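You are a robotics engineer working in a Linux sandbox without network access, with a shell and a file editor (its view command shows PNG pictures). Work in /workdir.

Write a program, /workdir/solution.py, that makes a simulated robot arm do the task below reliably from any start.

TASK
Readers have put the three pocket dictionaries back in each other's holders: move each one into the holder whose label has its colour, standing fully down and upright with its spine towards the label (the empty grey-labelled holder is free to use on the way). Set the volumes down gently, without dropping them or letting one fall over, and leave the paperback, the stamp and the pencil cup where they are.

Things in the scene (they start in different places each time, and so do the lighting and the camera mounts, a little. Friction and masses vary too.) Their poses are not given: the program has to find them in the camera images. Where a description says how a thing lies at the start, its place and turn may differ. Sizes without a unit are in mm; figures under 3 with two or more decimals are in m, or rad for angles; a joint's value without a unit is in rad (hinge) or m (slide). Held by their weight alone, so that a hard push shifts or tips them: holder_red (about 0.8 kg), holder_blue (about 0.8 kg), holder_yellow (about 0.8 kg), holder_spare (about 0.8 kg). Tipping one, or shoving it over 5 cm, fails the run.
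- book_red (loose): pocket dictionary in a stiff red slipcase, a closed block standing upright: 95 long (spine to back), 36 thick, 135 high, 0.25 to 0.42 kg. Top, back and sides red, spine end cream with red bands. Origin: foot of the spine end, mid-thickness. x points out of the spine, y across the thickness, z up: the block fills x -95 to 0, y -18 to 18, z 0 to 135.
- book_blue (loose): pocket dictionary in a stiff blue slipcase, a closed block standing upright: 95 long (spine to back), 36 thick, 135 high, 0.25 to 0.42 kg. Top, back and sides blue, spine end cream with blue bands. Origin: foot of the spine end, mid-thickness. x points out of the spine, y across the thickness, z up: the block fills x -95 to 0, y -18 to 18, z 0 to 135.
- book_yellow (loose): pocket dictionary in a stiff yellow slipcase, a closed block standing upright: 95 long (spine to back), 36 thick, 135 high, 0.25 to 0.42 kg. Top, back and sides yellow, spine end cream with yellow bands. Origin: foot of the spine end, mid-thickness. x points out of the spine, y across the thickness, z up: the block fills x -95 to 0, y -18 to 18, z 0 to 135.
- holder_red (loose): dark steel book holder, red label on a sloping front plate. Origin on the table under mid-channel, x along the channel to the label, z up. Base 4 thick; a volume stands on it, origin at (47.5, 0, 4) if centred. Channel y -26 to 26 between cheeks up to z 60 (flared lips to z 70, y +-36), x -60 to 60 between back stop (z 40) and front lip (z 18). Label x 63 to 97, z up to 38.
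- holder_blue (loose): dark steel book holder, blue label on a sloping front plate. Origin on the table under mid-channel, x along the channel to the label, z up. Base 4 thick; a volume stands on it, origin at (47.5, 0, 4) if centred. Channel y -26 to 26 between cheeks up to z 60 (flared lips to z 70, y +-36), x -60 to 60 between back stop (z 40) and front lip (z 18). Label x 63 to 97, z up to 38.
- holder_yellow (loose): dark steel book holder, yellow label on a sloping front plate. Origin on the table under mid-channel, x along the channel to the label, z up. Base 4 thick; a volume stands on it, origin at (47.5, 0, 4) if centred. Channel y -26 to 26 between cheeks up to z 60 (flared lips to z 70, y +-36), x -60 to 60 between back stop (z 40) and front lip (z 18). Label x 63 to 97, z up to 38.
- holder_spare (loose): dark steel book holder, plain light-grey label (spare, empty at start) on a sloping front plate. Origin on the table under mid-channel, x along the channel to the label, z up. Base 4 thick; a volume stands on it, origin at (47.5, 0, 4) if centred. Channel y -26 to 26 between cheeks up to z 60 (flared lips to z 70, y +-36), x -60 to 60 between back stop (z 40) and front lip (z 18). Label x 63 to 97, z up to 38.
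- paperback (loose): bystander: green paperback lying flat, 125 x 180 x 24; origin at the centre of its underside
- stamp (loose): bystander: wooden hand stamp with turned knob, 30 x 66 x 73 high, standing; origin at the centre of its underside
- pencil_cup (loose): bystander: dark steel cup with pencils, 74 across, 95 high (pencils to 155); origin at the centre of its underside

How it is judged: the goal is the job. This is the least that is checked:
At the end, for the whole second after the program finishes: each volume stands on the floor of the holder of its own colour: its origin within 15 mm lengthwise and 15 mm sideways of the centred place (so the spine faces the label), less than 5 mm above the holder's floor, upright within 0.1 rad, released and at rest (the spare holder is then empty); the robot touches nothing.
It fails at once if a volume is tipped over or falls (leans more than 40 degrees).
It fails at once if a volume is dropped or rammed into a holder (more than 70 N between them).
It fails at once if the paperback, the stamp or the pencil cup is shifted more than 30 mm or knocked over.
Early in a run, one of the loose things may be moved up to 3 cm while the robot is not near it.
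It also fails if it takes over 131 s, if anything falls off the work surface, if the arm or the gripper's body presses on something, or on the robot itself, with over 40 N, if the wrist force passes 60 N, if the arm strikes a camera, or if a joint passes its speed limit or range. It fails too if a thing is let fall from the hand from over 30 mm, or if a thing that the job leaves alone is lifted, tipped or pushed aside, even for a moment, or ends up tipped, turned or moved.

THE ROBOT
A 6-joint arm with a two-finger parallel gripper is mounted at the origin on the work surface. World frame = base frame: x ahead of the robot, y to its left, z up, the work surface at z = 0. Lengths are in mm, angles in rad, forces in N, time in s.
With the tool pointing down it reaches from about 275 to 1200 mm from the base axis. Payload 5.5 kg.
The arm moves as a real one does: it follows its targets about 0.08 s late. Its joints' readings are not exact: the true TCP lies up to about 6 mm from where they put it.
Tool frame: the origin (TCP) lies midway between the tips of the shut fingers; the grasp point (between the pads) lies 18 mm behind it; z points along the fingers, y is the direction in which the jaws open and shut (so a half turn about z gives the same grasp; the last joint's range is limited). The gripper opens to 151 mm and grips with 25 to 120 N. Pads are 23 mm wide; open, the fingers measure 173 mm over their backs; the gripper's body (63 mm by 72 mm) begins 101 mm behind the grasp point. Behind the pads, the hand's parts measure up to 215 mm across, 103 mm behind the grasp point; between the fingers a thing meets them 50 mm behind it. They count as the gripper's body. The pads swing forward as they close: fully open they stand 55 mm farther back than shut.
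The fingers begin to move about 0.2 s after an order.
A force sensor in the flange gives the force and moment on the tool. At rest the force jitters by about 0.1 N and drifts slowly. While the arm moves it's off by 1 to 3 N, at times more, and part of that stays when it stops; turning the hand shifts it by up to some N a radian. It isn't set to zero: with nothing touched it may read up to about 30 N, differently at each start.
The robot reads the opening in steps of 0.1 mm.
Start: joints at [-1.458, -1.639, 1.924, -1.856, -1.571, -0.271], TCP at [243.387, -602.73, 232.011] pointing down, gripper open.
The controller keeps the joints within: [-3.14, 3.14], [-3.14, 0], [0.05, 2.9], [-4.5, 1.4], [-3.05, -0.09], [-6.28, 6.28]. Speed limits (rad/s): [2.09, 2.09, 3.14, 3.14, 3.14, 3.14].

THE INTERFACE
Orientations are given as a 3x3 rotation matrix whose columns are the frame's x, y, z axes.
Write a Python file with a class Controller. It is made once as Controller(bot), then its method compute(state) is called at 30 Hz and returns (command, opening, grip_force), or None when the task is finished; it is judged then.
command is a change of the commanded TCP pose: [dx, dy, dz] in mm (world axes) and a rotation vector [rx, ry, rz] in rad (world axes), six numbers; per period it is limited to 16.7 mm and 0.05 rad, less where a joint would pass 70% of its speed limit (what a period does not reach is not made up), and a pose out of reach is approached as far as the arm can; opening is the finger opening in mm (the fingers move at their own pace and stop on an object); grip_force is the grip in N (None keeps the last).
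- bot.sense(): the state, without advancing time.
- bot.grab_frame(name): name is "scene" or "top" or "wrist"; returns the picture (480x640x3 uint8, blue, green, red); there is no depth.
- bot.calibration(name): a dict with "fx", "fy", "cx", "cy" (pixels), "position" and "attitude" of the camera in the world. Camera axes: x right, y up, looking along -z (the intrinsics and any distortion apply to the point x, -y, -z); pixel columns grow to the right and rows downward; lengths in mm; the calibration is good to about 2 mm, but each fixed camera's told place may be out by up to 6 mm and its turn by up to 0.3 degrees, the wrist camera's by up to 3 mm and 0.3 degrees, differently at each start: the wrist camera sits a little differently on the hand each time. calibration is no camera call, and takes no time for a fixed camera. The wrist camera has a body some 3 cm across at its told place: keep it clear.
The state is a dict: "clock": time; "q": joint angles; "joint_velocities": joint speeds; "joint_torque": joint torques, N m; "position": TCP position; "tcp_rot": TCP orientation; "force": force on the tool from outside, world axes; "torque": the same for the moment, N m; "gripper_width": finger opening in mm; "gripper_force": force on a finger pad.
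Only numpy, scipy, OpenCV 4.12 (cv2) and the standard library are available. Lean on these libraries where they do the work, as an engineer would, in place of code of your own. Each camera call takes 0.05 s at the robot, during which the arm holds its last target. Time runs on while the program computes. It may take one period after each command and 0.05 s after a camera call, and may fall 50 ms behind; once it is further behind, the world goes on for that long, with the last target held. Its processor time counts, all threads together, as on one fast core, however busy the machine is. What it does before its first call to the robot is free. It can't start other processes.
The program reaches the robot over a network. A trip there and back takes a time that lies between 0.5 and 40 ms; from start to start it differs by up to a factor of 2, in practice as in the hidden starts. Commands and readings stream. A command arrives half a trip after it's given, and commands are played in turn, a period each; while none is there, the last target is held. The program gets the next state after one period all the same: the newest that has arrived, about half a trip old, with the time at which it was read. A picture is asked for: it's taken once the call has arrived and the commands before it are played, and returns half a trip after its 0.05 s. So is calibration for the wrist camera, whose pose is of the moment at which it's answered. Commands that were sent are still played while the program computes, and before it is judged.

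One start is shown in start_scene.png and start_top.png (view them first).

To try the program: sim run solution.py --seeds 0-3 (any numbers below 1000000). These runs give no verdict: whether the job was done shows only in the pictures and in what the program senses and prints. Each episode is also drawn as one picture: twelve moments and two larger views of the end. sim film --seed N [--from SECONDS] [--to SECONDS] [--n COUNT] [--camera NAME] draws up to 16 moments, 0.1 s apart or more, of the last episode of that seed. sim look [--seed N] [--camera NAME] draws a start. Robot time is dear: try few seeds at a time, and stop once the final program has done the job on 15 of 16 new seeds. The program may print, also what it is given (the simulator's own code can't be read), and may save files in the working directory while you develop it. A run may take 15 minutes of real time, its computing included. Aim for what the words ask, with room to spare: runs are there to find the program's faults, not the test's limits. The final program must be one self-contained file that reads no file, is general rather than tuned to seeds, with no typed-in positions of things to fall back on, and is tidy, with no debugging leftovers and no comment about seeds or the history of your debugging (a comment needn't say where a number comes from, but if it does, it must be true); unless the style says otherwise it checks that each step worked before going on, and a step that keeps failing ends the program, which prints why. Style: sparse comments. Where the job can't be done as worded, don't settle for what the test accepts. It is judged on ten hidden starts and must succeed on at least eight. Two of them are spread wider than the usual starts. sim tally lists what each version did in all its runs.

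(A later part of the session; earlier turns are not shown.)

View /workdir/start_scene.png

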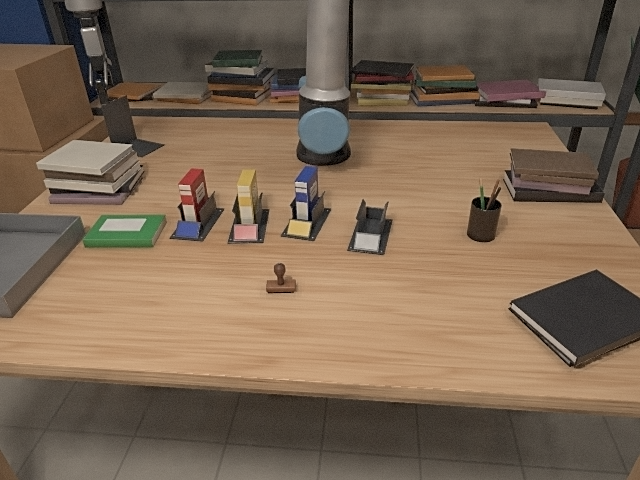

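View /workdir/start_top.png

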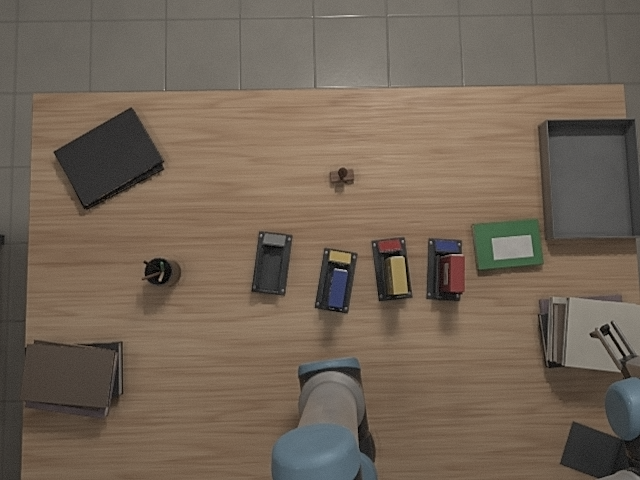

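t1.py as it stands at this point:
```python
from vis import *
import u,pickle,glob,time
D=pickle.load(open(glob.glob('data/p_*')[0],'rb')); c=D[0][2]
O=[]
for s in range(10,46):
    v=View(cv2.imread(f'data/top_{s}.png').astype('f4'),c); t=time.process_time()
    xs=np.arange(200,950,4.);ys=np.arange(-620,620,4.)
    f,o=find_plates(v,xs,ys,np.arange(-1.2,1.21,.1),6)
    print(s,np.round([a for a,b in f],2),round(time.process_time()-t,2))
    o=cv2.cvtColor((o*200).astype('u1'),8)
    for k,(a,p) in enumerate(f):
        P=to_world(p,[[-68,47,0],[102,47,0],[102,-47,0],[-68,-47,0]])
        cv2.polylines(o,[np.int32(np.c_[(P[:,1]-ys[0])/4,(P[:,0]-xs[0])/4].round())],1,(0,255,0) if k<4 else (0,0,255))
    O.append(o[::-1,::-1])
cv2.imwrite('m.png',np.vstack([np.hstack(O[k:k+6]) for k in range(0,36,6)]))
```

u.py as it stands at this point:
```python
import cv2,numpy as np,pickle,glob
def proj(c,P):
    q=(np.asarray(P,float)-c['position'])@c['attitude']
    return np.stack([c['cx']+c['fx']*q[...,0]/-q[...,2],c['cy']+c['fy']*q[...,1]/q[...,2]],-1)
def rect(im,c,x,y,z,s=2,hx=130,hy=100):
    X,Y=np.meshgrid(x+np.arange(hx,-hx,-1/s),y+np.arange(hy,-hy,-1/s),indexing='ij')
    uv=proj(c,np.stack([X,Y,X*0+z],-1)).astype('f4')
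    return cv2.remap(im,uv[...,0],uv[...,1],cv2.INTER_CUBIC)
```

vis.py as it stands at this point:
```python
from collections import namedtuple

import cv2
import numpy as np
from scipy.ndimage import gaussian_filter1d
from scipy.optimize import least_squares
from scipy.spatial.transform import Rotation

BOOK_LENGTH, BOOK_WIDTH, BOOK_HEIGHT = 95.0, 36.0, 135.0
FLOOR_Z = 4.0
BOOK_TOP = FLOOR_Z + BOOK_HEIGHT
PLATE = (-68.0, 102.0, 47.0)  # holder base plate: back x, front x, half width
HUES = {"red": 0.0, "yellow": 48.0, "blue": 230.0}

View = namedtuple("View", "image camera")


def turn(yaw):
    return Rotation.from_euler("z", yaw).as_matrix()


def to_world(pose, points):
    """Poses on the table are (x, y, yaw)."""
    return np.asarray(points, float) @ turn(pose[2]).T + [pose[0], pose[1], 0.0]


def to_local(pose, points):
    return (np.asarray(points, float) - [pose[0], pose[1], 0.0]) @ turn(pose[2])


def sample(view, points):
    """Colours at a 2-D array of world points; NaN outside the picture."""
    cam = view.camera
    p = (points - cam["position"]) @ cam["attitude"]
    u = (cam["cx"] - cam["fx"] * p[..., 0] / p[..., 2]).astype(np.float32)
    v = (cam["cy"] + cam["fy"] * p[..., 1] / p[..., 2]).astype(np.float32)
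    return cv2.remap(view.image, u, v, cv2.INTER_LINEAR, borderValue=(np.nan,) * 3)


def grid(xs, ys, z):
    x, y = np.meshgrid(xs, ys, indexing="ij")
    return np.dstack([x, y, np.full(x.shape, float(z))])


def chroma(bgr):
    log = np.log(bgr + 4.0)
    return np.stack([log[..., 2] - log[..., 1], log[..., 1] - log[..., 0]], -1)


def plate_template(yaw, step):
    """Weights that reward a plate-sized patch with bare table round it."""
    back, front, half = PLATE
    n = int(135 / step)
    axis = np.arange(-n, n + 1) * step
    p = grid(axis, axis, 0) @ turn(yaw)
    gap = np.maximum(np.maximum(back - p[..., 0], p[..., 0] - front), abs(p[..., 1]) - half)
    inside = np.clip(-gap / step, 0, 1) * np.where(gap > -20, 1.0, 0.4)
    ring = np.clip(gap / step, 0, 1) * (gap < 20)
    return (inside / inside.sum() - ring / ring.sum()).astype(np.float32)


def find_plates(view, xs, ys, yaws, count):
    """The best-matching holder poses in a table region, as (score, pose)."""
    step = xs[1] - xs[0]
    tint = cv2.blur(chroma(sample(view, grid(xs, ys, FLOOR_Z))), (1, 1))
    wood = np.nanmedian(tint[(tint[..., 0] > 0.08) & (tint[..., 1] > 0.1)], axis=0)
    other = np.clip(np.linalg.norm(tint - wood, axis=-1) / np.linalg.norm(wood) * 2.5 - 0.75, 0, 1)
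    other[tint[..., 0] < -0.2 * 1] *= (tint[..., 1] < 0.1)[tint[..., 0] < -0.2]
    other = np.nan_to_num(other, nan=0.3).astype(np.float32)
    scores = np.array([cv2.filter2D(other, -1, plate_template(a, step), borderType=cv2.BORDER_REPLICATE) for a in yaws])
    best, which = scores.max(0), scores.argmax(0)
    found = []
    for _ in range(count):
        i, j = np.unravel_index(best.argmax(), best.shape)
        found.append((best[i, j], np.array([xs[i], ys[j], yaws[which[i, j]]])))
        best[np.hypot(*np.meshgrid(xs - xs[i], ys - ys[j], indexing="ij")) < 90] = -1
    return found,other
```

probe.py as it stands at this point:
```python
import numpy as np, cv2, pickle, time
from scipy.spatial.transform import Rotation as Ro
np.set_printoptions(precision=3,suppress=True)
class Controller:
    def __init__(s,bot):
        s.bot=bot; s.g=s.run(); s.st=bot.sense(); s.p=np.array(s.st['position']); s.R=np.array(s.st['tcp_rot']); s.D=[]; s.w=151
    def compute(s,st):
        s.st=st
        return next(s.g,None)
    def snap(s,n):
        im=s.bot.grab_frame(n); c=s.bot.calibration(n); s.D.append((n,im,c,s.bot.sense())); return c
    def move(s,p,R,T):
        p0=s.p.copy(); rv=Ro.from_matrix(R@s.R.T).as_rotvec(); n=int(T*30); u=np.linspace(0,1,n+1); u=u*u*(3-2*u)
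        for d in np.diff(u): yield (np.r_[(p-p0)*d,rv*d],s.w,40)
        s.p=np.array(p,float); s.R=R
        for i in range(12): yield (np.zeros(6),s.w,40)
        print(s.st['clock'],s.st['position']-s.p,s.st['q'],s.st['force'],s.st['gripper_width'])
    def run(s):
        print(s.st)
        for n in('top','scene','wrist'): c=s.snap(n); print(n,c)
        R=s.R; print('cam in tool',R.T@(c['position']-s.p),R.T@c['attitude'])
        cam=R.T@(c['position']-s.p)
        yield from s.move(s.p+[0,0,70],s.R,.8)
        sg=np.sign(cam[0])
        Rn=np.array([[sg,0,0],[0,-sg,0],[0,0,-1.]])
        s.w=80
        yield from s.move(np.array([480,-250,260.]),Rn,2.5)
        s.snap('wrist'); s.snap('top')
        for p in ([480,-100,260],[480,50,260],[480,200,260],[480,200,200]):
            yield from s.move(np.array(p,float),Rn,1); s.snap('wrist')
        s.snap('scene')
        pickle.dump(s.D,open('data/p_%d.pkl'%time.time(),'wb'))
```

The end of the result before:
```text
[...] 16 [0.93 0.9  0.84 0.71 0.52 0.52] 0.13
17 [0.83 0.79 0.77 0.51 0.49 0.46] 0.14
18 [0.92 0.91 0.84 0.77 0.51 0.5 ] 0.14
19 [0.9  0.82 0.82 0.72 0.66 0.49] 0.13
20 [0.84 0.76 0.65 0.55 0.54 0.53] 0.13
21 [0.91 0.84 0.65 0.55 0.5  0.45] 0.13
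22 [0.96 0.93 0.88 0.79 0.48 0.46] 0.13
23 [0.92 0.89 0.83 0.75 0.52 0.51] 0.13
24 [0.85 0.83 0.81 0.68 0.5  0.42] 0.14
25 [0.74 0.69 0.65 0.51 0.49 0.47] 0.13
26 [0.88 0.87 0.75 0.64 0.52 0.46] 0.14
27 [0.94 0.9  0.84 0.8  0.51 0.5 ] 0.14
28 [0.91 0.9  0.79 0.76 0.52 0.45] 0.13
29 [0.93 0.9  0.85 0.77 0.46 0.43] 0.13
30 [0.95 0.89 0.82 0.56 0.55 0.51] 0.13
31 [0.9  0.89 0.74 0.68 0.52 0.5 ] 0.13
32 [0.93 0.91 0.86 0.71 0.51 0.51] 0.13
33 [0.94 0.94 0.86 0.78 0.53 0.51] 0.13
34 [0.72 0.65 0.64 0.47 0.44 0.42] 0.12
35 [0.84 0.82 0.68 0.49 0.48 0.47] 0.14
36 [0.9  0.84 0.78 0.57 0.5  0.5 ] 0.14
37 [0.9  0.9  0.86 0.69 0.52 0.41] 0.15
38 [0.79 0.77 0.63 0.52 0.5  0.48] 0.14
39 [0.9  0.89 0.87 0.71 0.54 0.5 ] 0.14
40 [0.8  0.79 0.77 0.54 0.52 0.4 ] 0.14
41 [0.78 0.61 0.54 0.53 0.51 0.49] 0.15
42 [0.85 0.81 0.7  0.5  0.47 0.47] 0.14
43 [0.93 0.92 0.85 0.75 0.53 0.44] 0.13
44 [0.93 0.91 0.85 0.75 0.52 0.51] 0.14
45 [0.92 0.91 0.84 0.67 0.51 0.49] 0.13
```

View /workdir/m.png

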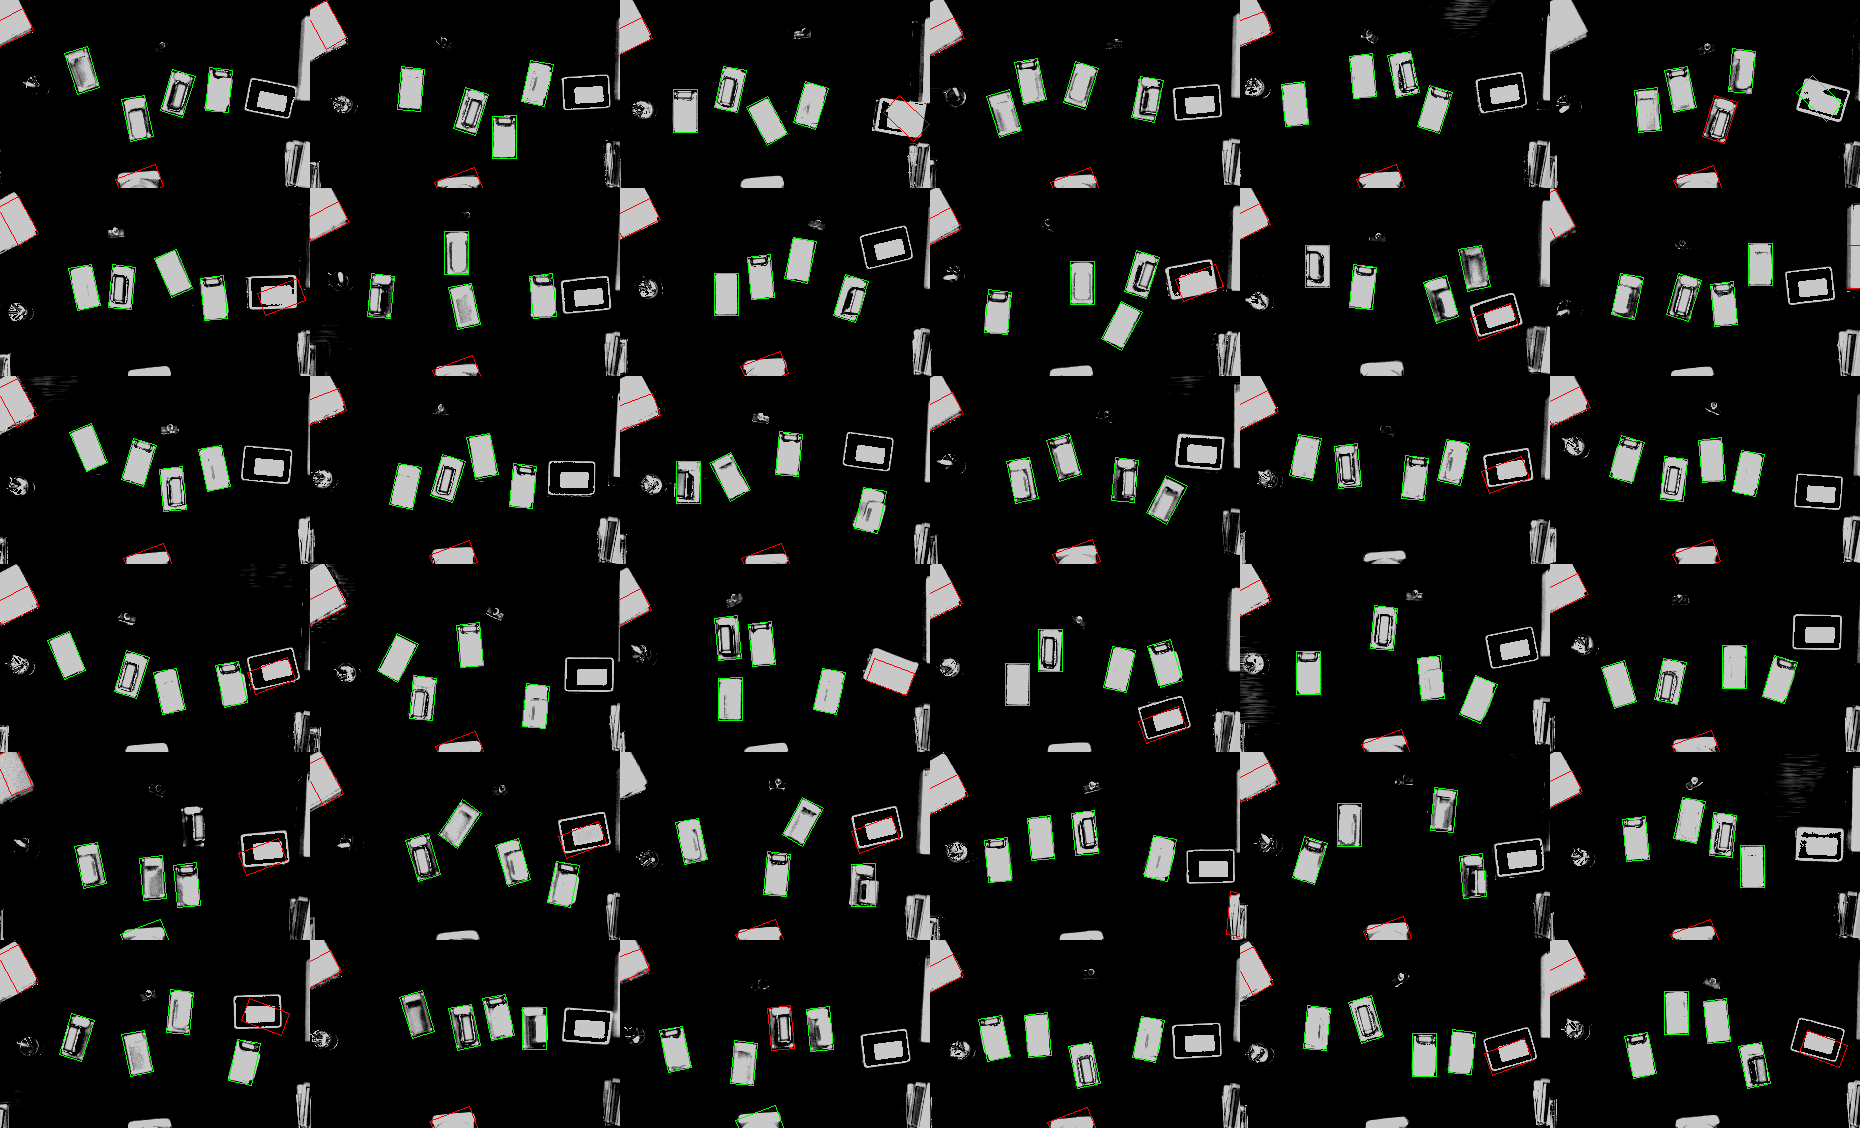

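```bash
cd /workdir; python3 - <<'E'
s=open('vis.py').read()
s=s[:s.index('def plate_template')]+'''def not_table(colours, step):
    """0 on bare wood, rising to 1 on things darker than it or of another tint."""
    colours = np.where(np.isnan(colours), np.nanmedian(colours, (0, 1)), colours)
    tint = chroma(colours)
    wood = np.median(tint[(tint[..., 0] > 0.08) & (tint[..., 1] > 0.1)], axis=0)
    off_tint = np.linalg.norm(tint - wood, axis=-1) / np.linalg.norm(wood)
    red = colours[..., 2]
    light = cv2.medianBlur(red.astype(np.uint8), int(150 / step) * 2 + 1) + 1.0
    other = np.clip(np.maximum(2.5 * off_tint - 0.75, 2.4 - 3.0 * red / light), 0, 1)
    green = (tint[..., 0] < -0.1) & (tint[..., 1] > 0.05)
    return np.where(green, 0.3, other).astype(np.float32)


def side_templates(yaw, step):
    """For each side of the base plate, weights of a band just inside it against a band just outside."""
    back, front, half = PLATE
    axis = np.arange(-int(135 / step), int(135 / step) + 1) * step
    p = grid(axis, axis, 0) @ turn(yaw)
    gaps = np.array([back - p[..., 0], p[..., 0] - front, p[..., 1] - half, -p[..., 1] - half])
    for k, gap in enumerate(gaps):
        beside = np.delete(gaps, k, 0).max(0) < 0
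        inner = beside * np.clip(-gap / step, 0, 1) * np.clip((gap + 20) / step, 0, 1)
        outer = beside * np.clip(gap / step, 0, 1) * np.clip((20 - gap) / step, 0, 1)
        yield (inner / inner.sum() - outer / outer.sum()).astype(np.float32)


def find_plates(view, xs, ys, yaws, count):
    """The best-matching holder poses in a table region, as (score, pose)."""
    step = xs[1] - xs[0]
    other = not_table(sample(view, grid(xs, ys, FLOOR_Z)), step)
    scores = []
    for yaw in yaws:
        sides = np.array([cv2.filter2D(other, -1, t, borderType=cv2.BORDER_REPLICATE) for t in side_templates(yaw, step)])
        scores.append((sides.mean(0) + sides.min(0)) / 2)
    best, which = np.max(scores, 0), np.argmax(scores, 0)
    found = []
    for _ in range(count):
        i, j = np.unravel_index(best.argmax(), best.shape)
        found.append((best[i, j], np.array([xs[i], ys[j], yaws[which[i, j]]])))
        best[np.hypot(*np.meshgrid(xs - xs[i], ys - ys[j], indexing="ij")) < 90] = -1
    return found,other
'''
open('vis.py','w').write(s)
E
sed -i 's/-1.2,1.21/-1.5,1.51/' t1.py; python3 t1.py
```

View /workdir/m.png

```text
10 [0.82 0.78 0.76 0.75 0.4  0.34] 0.59
11 [0.93 0.88 0.84 0.78 0.4  0.27] 0.56
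12 [0.77 0.76 0.74 0.68 0.37 0.29] 0.55
13 [0.78 0.77 0.75 0.71 0.4  0.34] 0.55
14 [0.82 0.71 0.7  0.68 0.47 0.34] 0.56
15 [0.75 0.75 0.74 0.73 0.48 0.34] 0.53
16 [0.76 0.74 0.66 0.64 0.43 0.23] 0.57
17 [0.81 0.79 0.69 0.66 0.36 0.3 ] 0.54
18 [0.87 0.85 0.8  0.76 0.39 0.35] 0.57
19 [0.8  0.76 0.76 0.7  0.48 0.24] 0.56
20 [0.82 0.8  0.79 0.69 0.39 0.35] 0.56
21 [0.8  0.73 0.72 0.7  0.43 0.23] 0.56
22 [0.79 0.72 0.7  0.68 0.43 0.29] 0.57
23 [0.78 0.74 0.74 0.65 0.47 0.35] 0.53
24 [0.75 0.75 0.72 0.61 0.39 0.26] 0.56
25 [0.81 0.76 0.74 0.68 0.45 0.33] 0.58
26 [0.92 0.9  0.88 0.72 0.39 0.3 ] 0.59
27 [0.79 0.7  0.69 0.69 0.4  0.34] 0.58
28 [0.81 0.79 0.75 0.59 0.45 0.23] 0.6
29 [0.83 0.74 0.69 0.68 0.43 0.29] 0.63
30 [0.83 0.76 0.74 0.66 0.3  0.24] 0.57
31 [0.92 0.92 0.89 0.66 0.37 0.25] 0.6
32 [0.81 0.8  0.72 0.6  0.42 0.34] 0.59
33 [0.84 0.84 0.81 0.72 0.41 0.35] 0.62
34 [0.82 0.79 0.69 0.68 0.49 0.32] 0.59
35 [0.85 0.8  0.78 0.6  0.41 0.22] 0.56
36 [0.76 0.75 0.74 0.57 0.45 0.34] 0.58
37 [0.8  0.79 0.76 0.65 0.38 0.24] 0.54
38 [0.74 0.72 0.67 0.67 0.48 0.35] 0.56
39 [0.81 0.77 0.75 0.71 0.48 0.34] 0.54
40 [0.81 0.79 0.67 0.65 0.4  0.22] 0.57
41 [0.72 0.69 0.69 0.62 0.43 0.35] 0.57
42 [0.83 0.74 0.69 0.69 0.45 0.34] 0.56
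43 [0.91 0.81 0.79 0.69 0.42 0.27] 0.56
44 [0.85 0.8  0.76 0.71 0.45 0.28] 0.58
45 [0.9  0.87 0.72 0.68 0.39 0.32] 0.6
```

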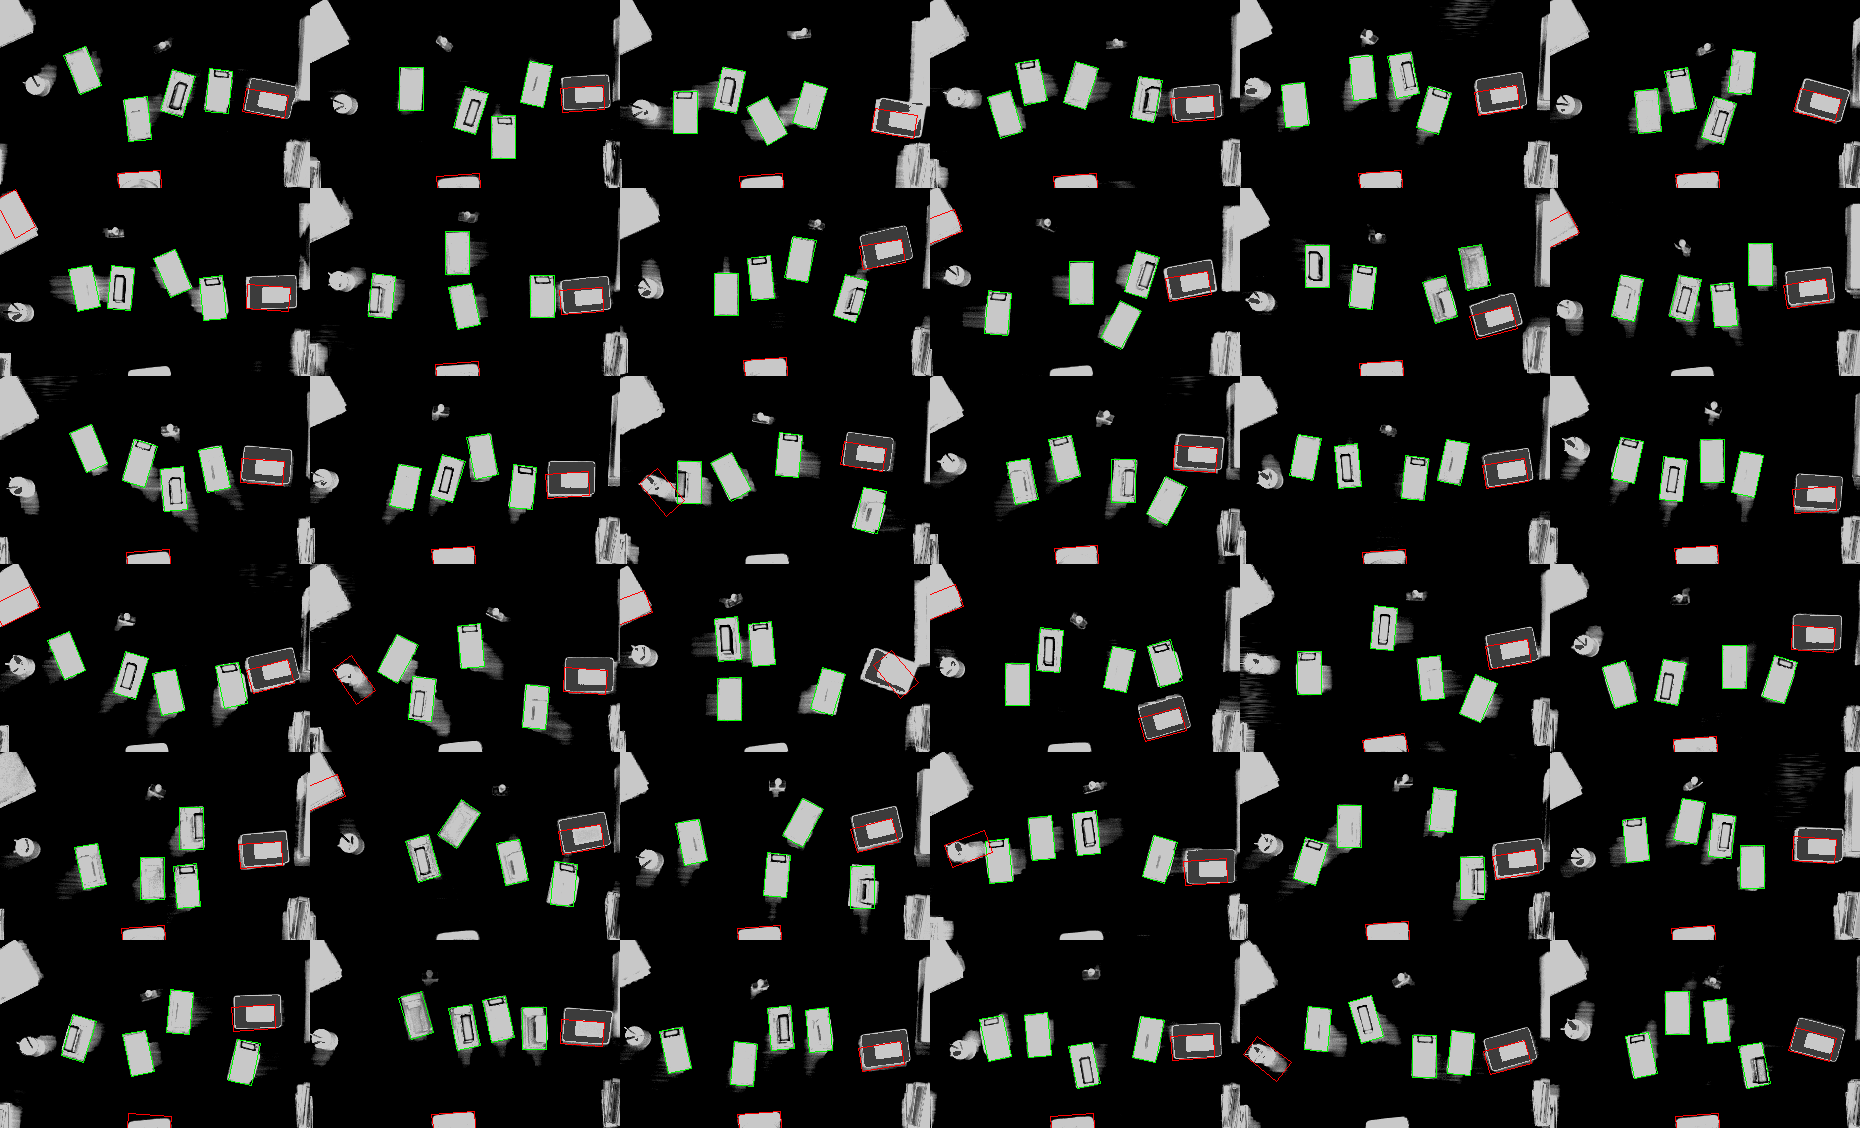

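```bash
cd /workdir; cat vis.py > probe2.py; python3 - <<'E'
s=open('probe.py').read()
s=s[:s.index('    def run(s)')].replace("print(s.st['clock']","#")+'''    def run(s):
        s.snap('top'); v=View(s.D[0][1].astype('f4'),s.D[0][2])
        f,_=find_plates(v,np.arange(200,950,4.),np.arange(-620,620,4.),np.arange(-1.5,1.51,.1),4)
        P=sorted([p for a,p in f],key=lambda p:p[1]); print(P)
        c=s.bot.calibration('wrist'); cam=s.R.T@(c['position']-s.p); print(cam)
        yield from s.move(s.p+[0,0,50],s.R,.5)
        s.w=58
        def go(p,cx,dy,T):
            R=turn(p[2]+dy)@np.diag([1,-1,-1.]); t=to_world(p,[cx,0,0])-R@cam; t[2]=280
            yield from s.move(t,R,T); s.snap('wrist'); s.D[-1]+=(p,)
        for k,p in enumerate(P):
            yield from go(p,35,0,2 if k==0 else 1.1)
        yield from go(p,20,1.57,1.8)
        yield from go(p,20,3.0,1.8)
        pickle.dump(s.D,open('data/q_%d.pkl'%(time.time()*10),'wb'))
'''
open('probe2.py','a').write(s)
E
for s in 41 24 30; do sim run probe2.py --seeds $s; done; python3 -c "
from u import *
O=[]
for f in sorted(glob.glob('data/q_*')):
  D=pickle.load(open(f,'rb')); O.append(np.hstack([d[1][:300,160:480] for d in D[1:]]))
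cv2.imwrite('m.png',np.vstack(O))"
```

View /workdir/m.png

```text
seed 41: ran (14.96 s, 0.52 s of it while the program computed)
  peaks (forces smoothed over 0.04 s; joint_speed as a share of its limit): {'wrist_N': 1.52, 'joint_speed': 0.43}
  printed:
    [array([ 564., -280.,    0.]), array([ 600. , -140. ,    0.2]), array([564. ,  -8. ,   0.2]), array([608. , 180. ,   0.3])]
    [  86.678  -15.372 -223.92 ]
seed 41 drawn, picture: /workdir/pics/film_2_41.png
1 run
seed 24: ran (14.85 s, 0.51 s of it while the program computed)
  peaks (forces smoothed over 0.04 s; joint_speed as a share of its limit): {'wrist_N': 2.92, 'joint_speed': 0.49}
  printed:
    [array([ 416. , -368. ,   -0.2]), array([620., -36.,   0.]), array([528. , 184. ,   0.5]), array([496. , 348. ,   0.1])]
    [  86.683  -15.373 -223.916]
seed 24 drawn, picture: /workdir/pics/film_3_24.png
1 run
seed 30: ran (14.77 s, 0.52 s of it while the program computed)
  peaks (forces smoothed over 0.04 s; joint_speed as a share of its limit): {'wrist_N': 2.31, 'joint_speed': 0.44}
  printed:
    [array([ 428. , -216. ,   -0.3]), array([620. ,  36. ,   0.1]), array([404., 164.,   0.]), array([640. , 168. ,   0.1])]
    [  86.685  -15.376 -223.912]
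seed 30 drawn, picture: /workdir/pics/film_4_30.png
1 run
```

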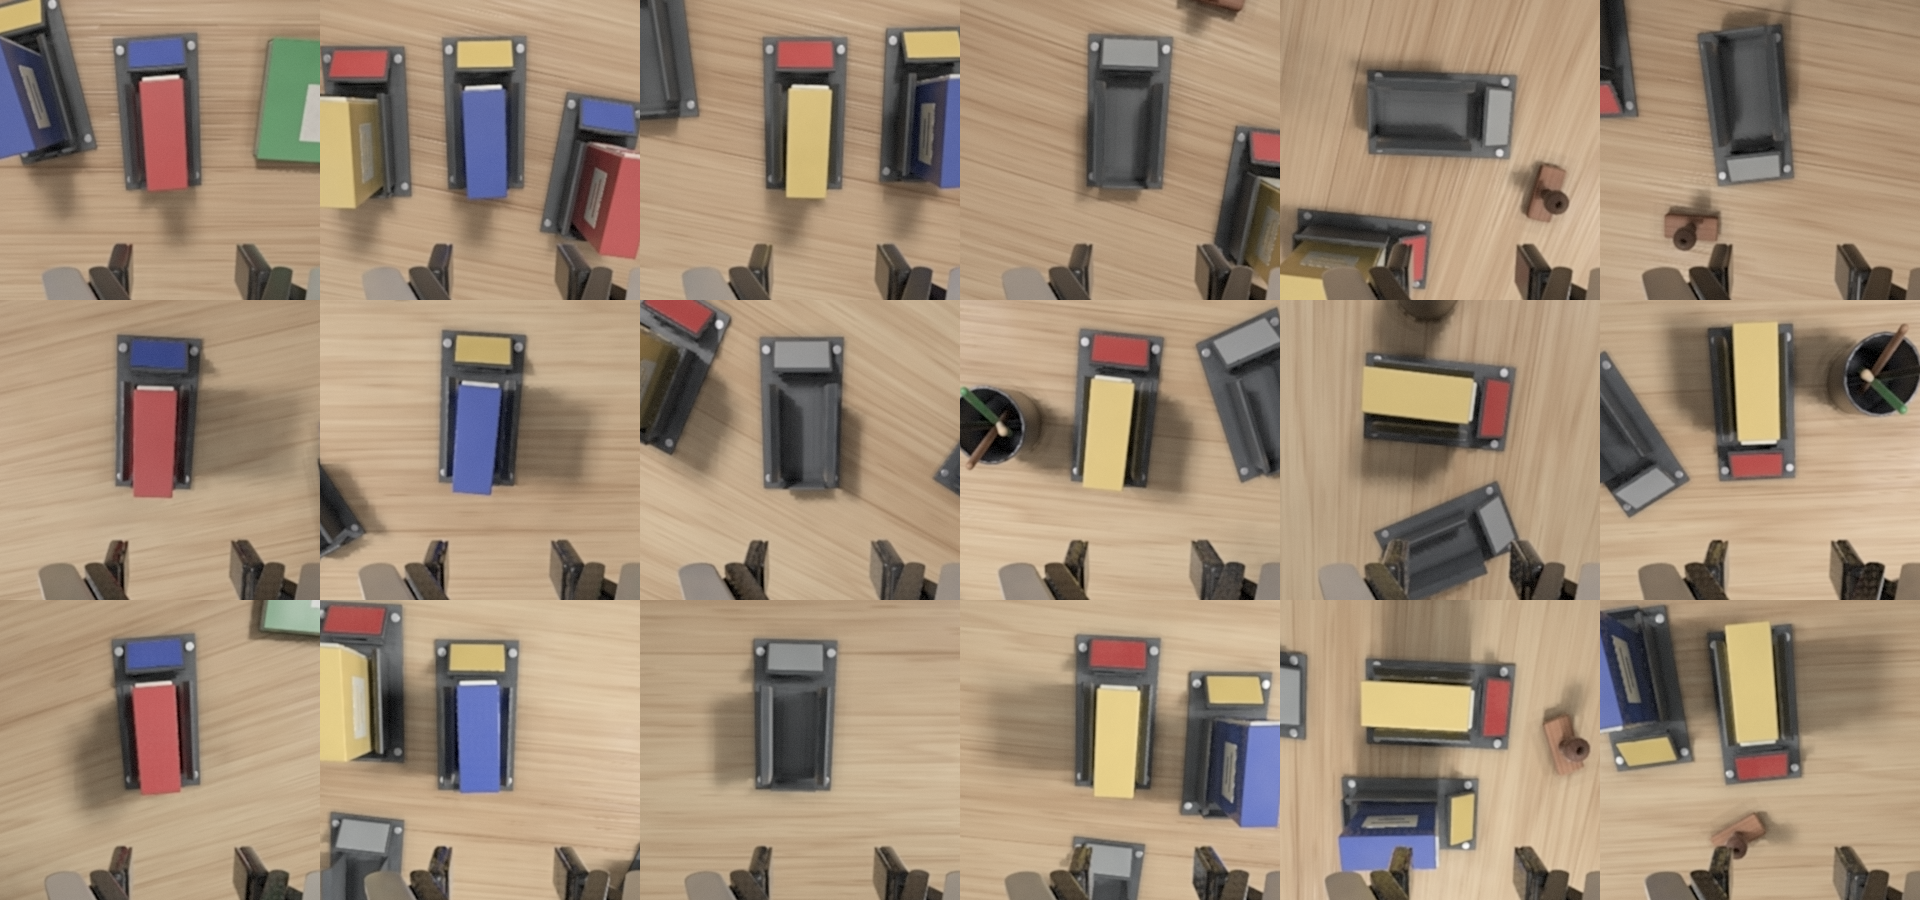

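```bash
cd /workdir; cat >> vis.py <<'E'


def outline(back, front, half):
    """Points round a rectangle, with their outward normals."""
    xs, ys = np.arange(back + 4, front - 3, 3.0), np.arange(3 - half, half - 2.9, 1.5)
    rows = [(x, s * half, 0, s) for x in xs for s in (-1, 1)]
    rows += [(x, y, s, 0) for y in ys for x, s in ((back, -1), (front, 1))]
    return np.hsplit(np.array(rows), 2)


def fit_edges(view, pose, points, normals, z, feature, free=False):
    """Moves an outline onto the edges where the feature rises outwards; returns the pose and the share that fits."""
    for reach in (7.0, 4.0, 3.0):
        offsets = np.arange(-reach - 2, reach + 2.1, 0.25)
        probe = points[:, None] + offsets[:, None] * normals[:, None]
        colours = sample(view, to_world(pose, np.dstack([probe, np.full(probe.shape[:2], z)])))
        slope = np.nan_to_num(gaussian_filter1d(feature(colours), 3, axis=1, order=1))[:, 8:-8]
        shift = offsets[8:-8][slope.argmax(1)]
        strong = slope.max(1) > 0.3 * np.median(slope.max(1))
        lever = points[:, 0] * normals[:, 1] - points[:, 1] * normals[:, 0]
        swell = (points * normals).sum(1)
        jac = np.column_stack([normals, lever / 100, swell / 100])
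        if free: jac=np.column_stack([normals, lever/100, abs(normals)])
        fit = least_squares(lambda d: (jac @ d - shift)[strong], np.zeros(jac.shape[1]), lambda d: jac[strong], loss="cauchy", f_scale=0.7).x
        pose = np.append(to_world(pose, [fit[0], fit[1], 0])[:2], pose[2] + fit[2] / 100)
    return pose, np.mean(strong & (abs(jac @ fit - shift) < 1.2)),fit[3:]
E
cat > t2.py <<'E'
from vis import *
import u,pickle,glob,time
np.set_printoptions(precision=2,suppress=True)
O=[]
for f in sorted(glob.glob('data/q_*')):
  D=pickle.load(open(f,'rb'));row=[]
  for d in D[1:]:
    v=View(d[1].astype('f4'),d[2]);p=d[4]
    (sc,p),=find_plates(v,p[0]+np.arange(-180,180,3.),p[1]+np.arange(-100,100,3.),p[2]+np.arange(-.2,.21,.05),1)[0]
    P,N=outline(*PLATE); k=(N[:,0]>=0)|(abs(P[:,1])>33)
    p,q,e=fit_edges(v,p,P[k],N[k],4,lambda c:np.log(c[...,2]+10),True)
    c=sample(v,to_world(p,grid(np.arange(-20,20),np.arange(-5,5),139))).mean((0,1))
    b,q2,e2=fit_edges(v,p,*outline(-47.5,47.5,18),139,lambda x:np.linalg.norm(x-c,axis=-1),True)
    print(round(sc,2),p,round(q,2),e,'|',to_local(p,[b[0],b[1],0])[:2],round(b[2]-p[2],3),round(q2,2),e2,c)
    r=sample(v,to_world(p,grid(np.arange(120,-100,-1/2.5),np.arange(60,-60,-1/2.5),4)))
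    for x in(102,-68,0,60,-60): r[int((120-x)*2.5),::4]=(0,255,0)
    for y in(47,-47,0): r[::4,int((60-y)*2.5)]=(0,255,0)
    row.append(r)
  O.append(np.hstack(row));print()
cv2.imwrite('m.png',np.nan_to_num(np.vstack(O)).astype('u1'))
E
python3 t2.py
```

View /workdir/m.png

```text
0.8 [ 571.17 -283.15    0.06] 1.0 [0.57 0.25] | [ 2.33 -2.83] 0.005 0.98 [-1.15  0.48] [ 92.06  93.92 186.8 ]
0.67 [ 607.54 -147.78    0.22] 1.0 [0.5  0.14] | [-3.9   2.33] 0.019 0.99 [-1.03  0.19] [168.57 105.57  92.06]
0.69 [571.13 -14.73   0.2 ] 1.0 [0.56 0.26] | [-1.71 -1.08] -0.029 0.99 [1.08 0.61] [123.26 187.07 211.16]
0.82 [618.08 171.83   0.27] 1.0 [0.79 0.31] | [-6.66  5.  ] -0.003 0.81 [ 1.24 -0.39] [86.24 86.16 85.56]
0.85 [617.22 172.25   0.27] 1.0 [0.74 0.34] | [1.21 5.  ] 0.005 0.74 [ 1.4  -0.73] [92.95 92.91 92.28]
0.83 [616.55 170.91   0.27] 1.0 [1.12 0.42] | [-1.93  4.78] -0.008 0.69 [-1.79 -0.52] [80.32 80.21 79.71]

0.75 [ 423.01 -366.56   -0.24] 0.98 [-0.21 -0.33] | [-4.84  0.53] 0.019 0.96 [-1.26  0.35] [ 86.45  86.76 174.02]
0.7 [629.35 -40.22  -0.05] 0.99 [-0.22 -0.36] | [-6.12  3.47] -0.035 0.96 [-1.3   0.36] [170.04 102.76  88.71]
0.74 [533.75 180.36   0.5 ] 0.99 [ 0.16 -0.16] | [-3.43 -1.15] 0.0 0.72 [ 1.31 -0.32] [77.7  75.84 74.93]
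0.66 [504.66 351.58   0.01] 0.95 [0.1  0.02] | [-10.77   3.85] -0.016 0.53 [0.05 0.52] [134.54 197.58 221.88]
0.68 [497.15 350.27   0.01] 0.97 [0.21 0.1 ] | [-9.46  4.02] -0.016 0.53 [0.28 0.48] [125.12 184.86 207.9 ]
0.65 [498.06 342.92   0.01] 0.97 [0.3  0.03] | [10.39  4.46] -0.014 0.52 [0.03 0.58] [134.65 198.13 222.5 ]

0.74 [ 434.26 -219.65   -0.23] 0.99 [-0.08 -0.21] | [-2.03  1.9 ] 0.004 0.88 [-1.1   0.54] [ 93.81  94.79 191.45]
0.88 [623.01  38.36   0.09] 0.99 [-0.01 -0.27] | [ 2.81 -3.35] 0.03 0.98 [-1.4   0.47] [192.53 117.68 100.17]
0.87 [407.79 168.5   -0.02] 0.97 [-0.2  -0.28] | [ 5.08 -2.64] -0.006 0.86 [-0.08  2.54] [62.15 61.19 59.66]
0.73 [646.49 172.17   0.06] 0.98 [ 0.08 -0.08] | [-2.9  -2.25] -0.011 1.0 [0.49 0.49] [140.74 207.84 230.88]
0.81 [644.33 170.08   0.06] 0.96 [ 0.07 -0.04] | [-1.81 -2.18] -0.012 1.0 [0.62 0.55] [140.67 207.09 229.94]
0.77 [646.   167.8    0.06] 0.96 [ 0.34 -0.  ] | [-1.67 -1.25] -0.01 1.0 [0.63 0.54] [131.96 196.32 218.42]
```

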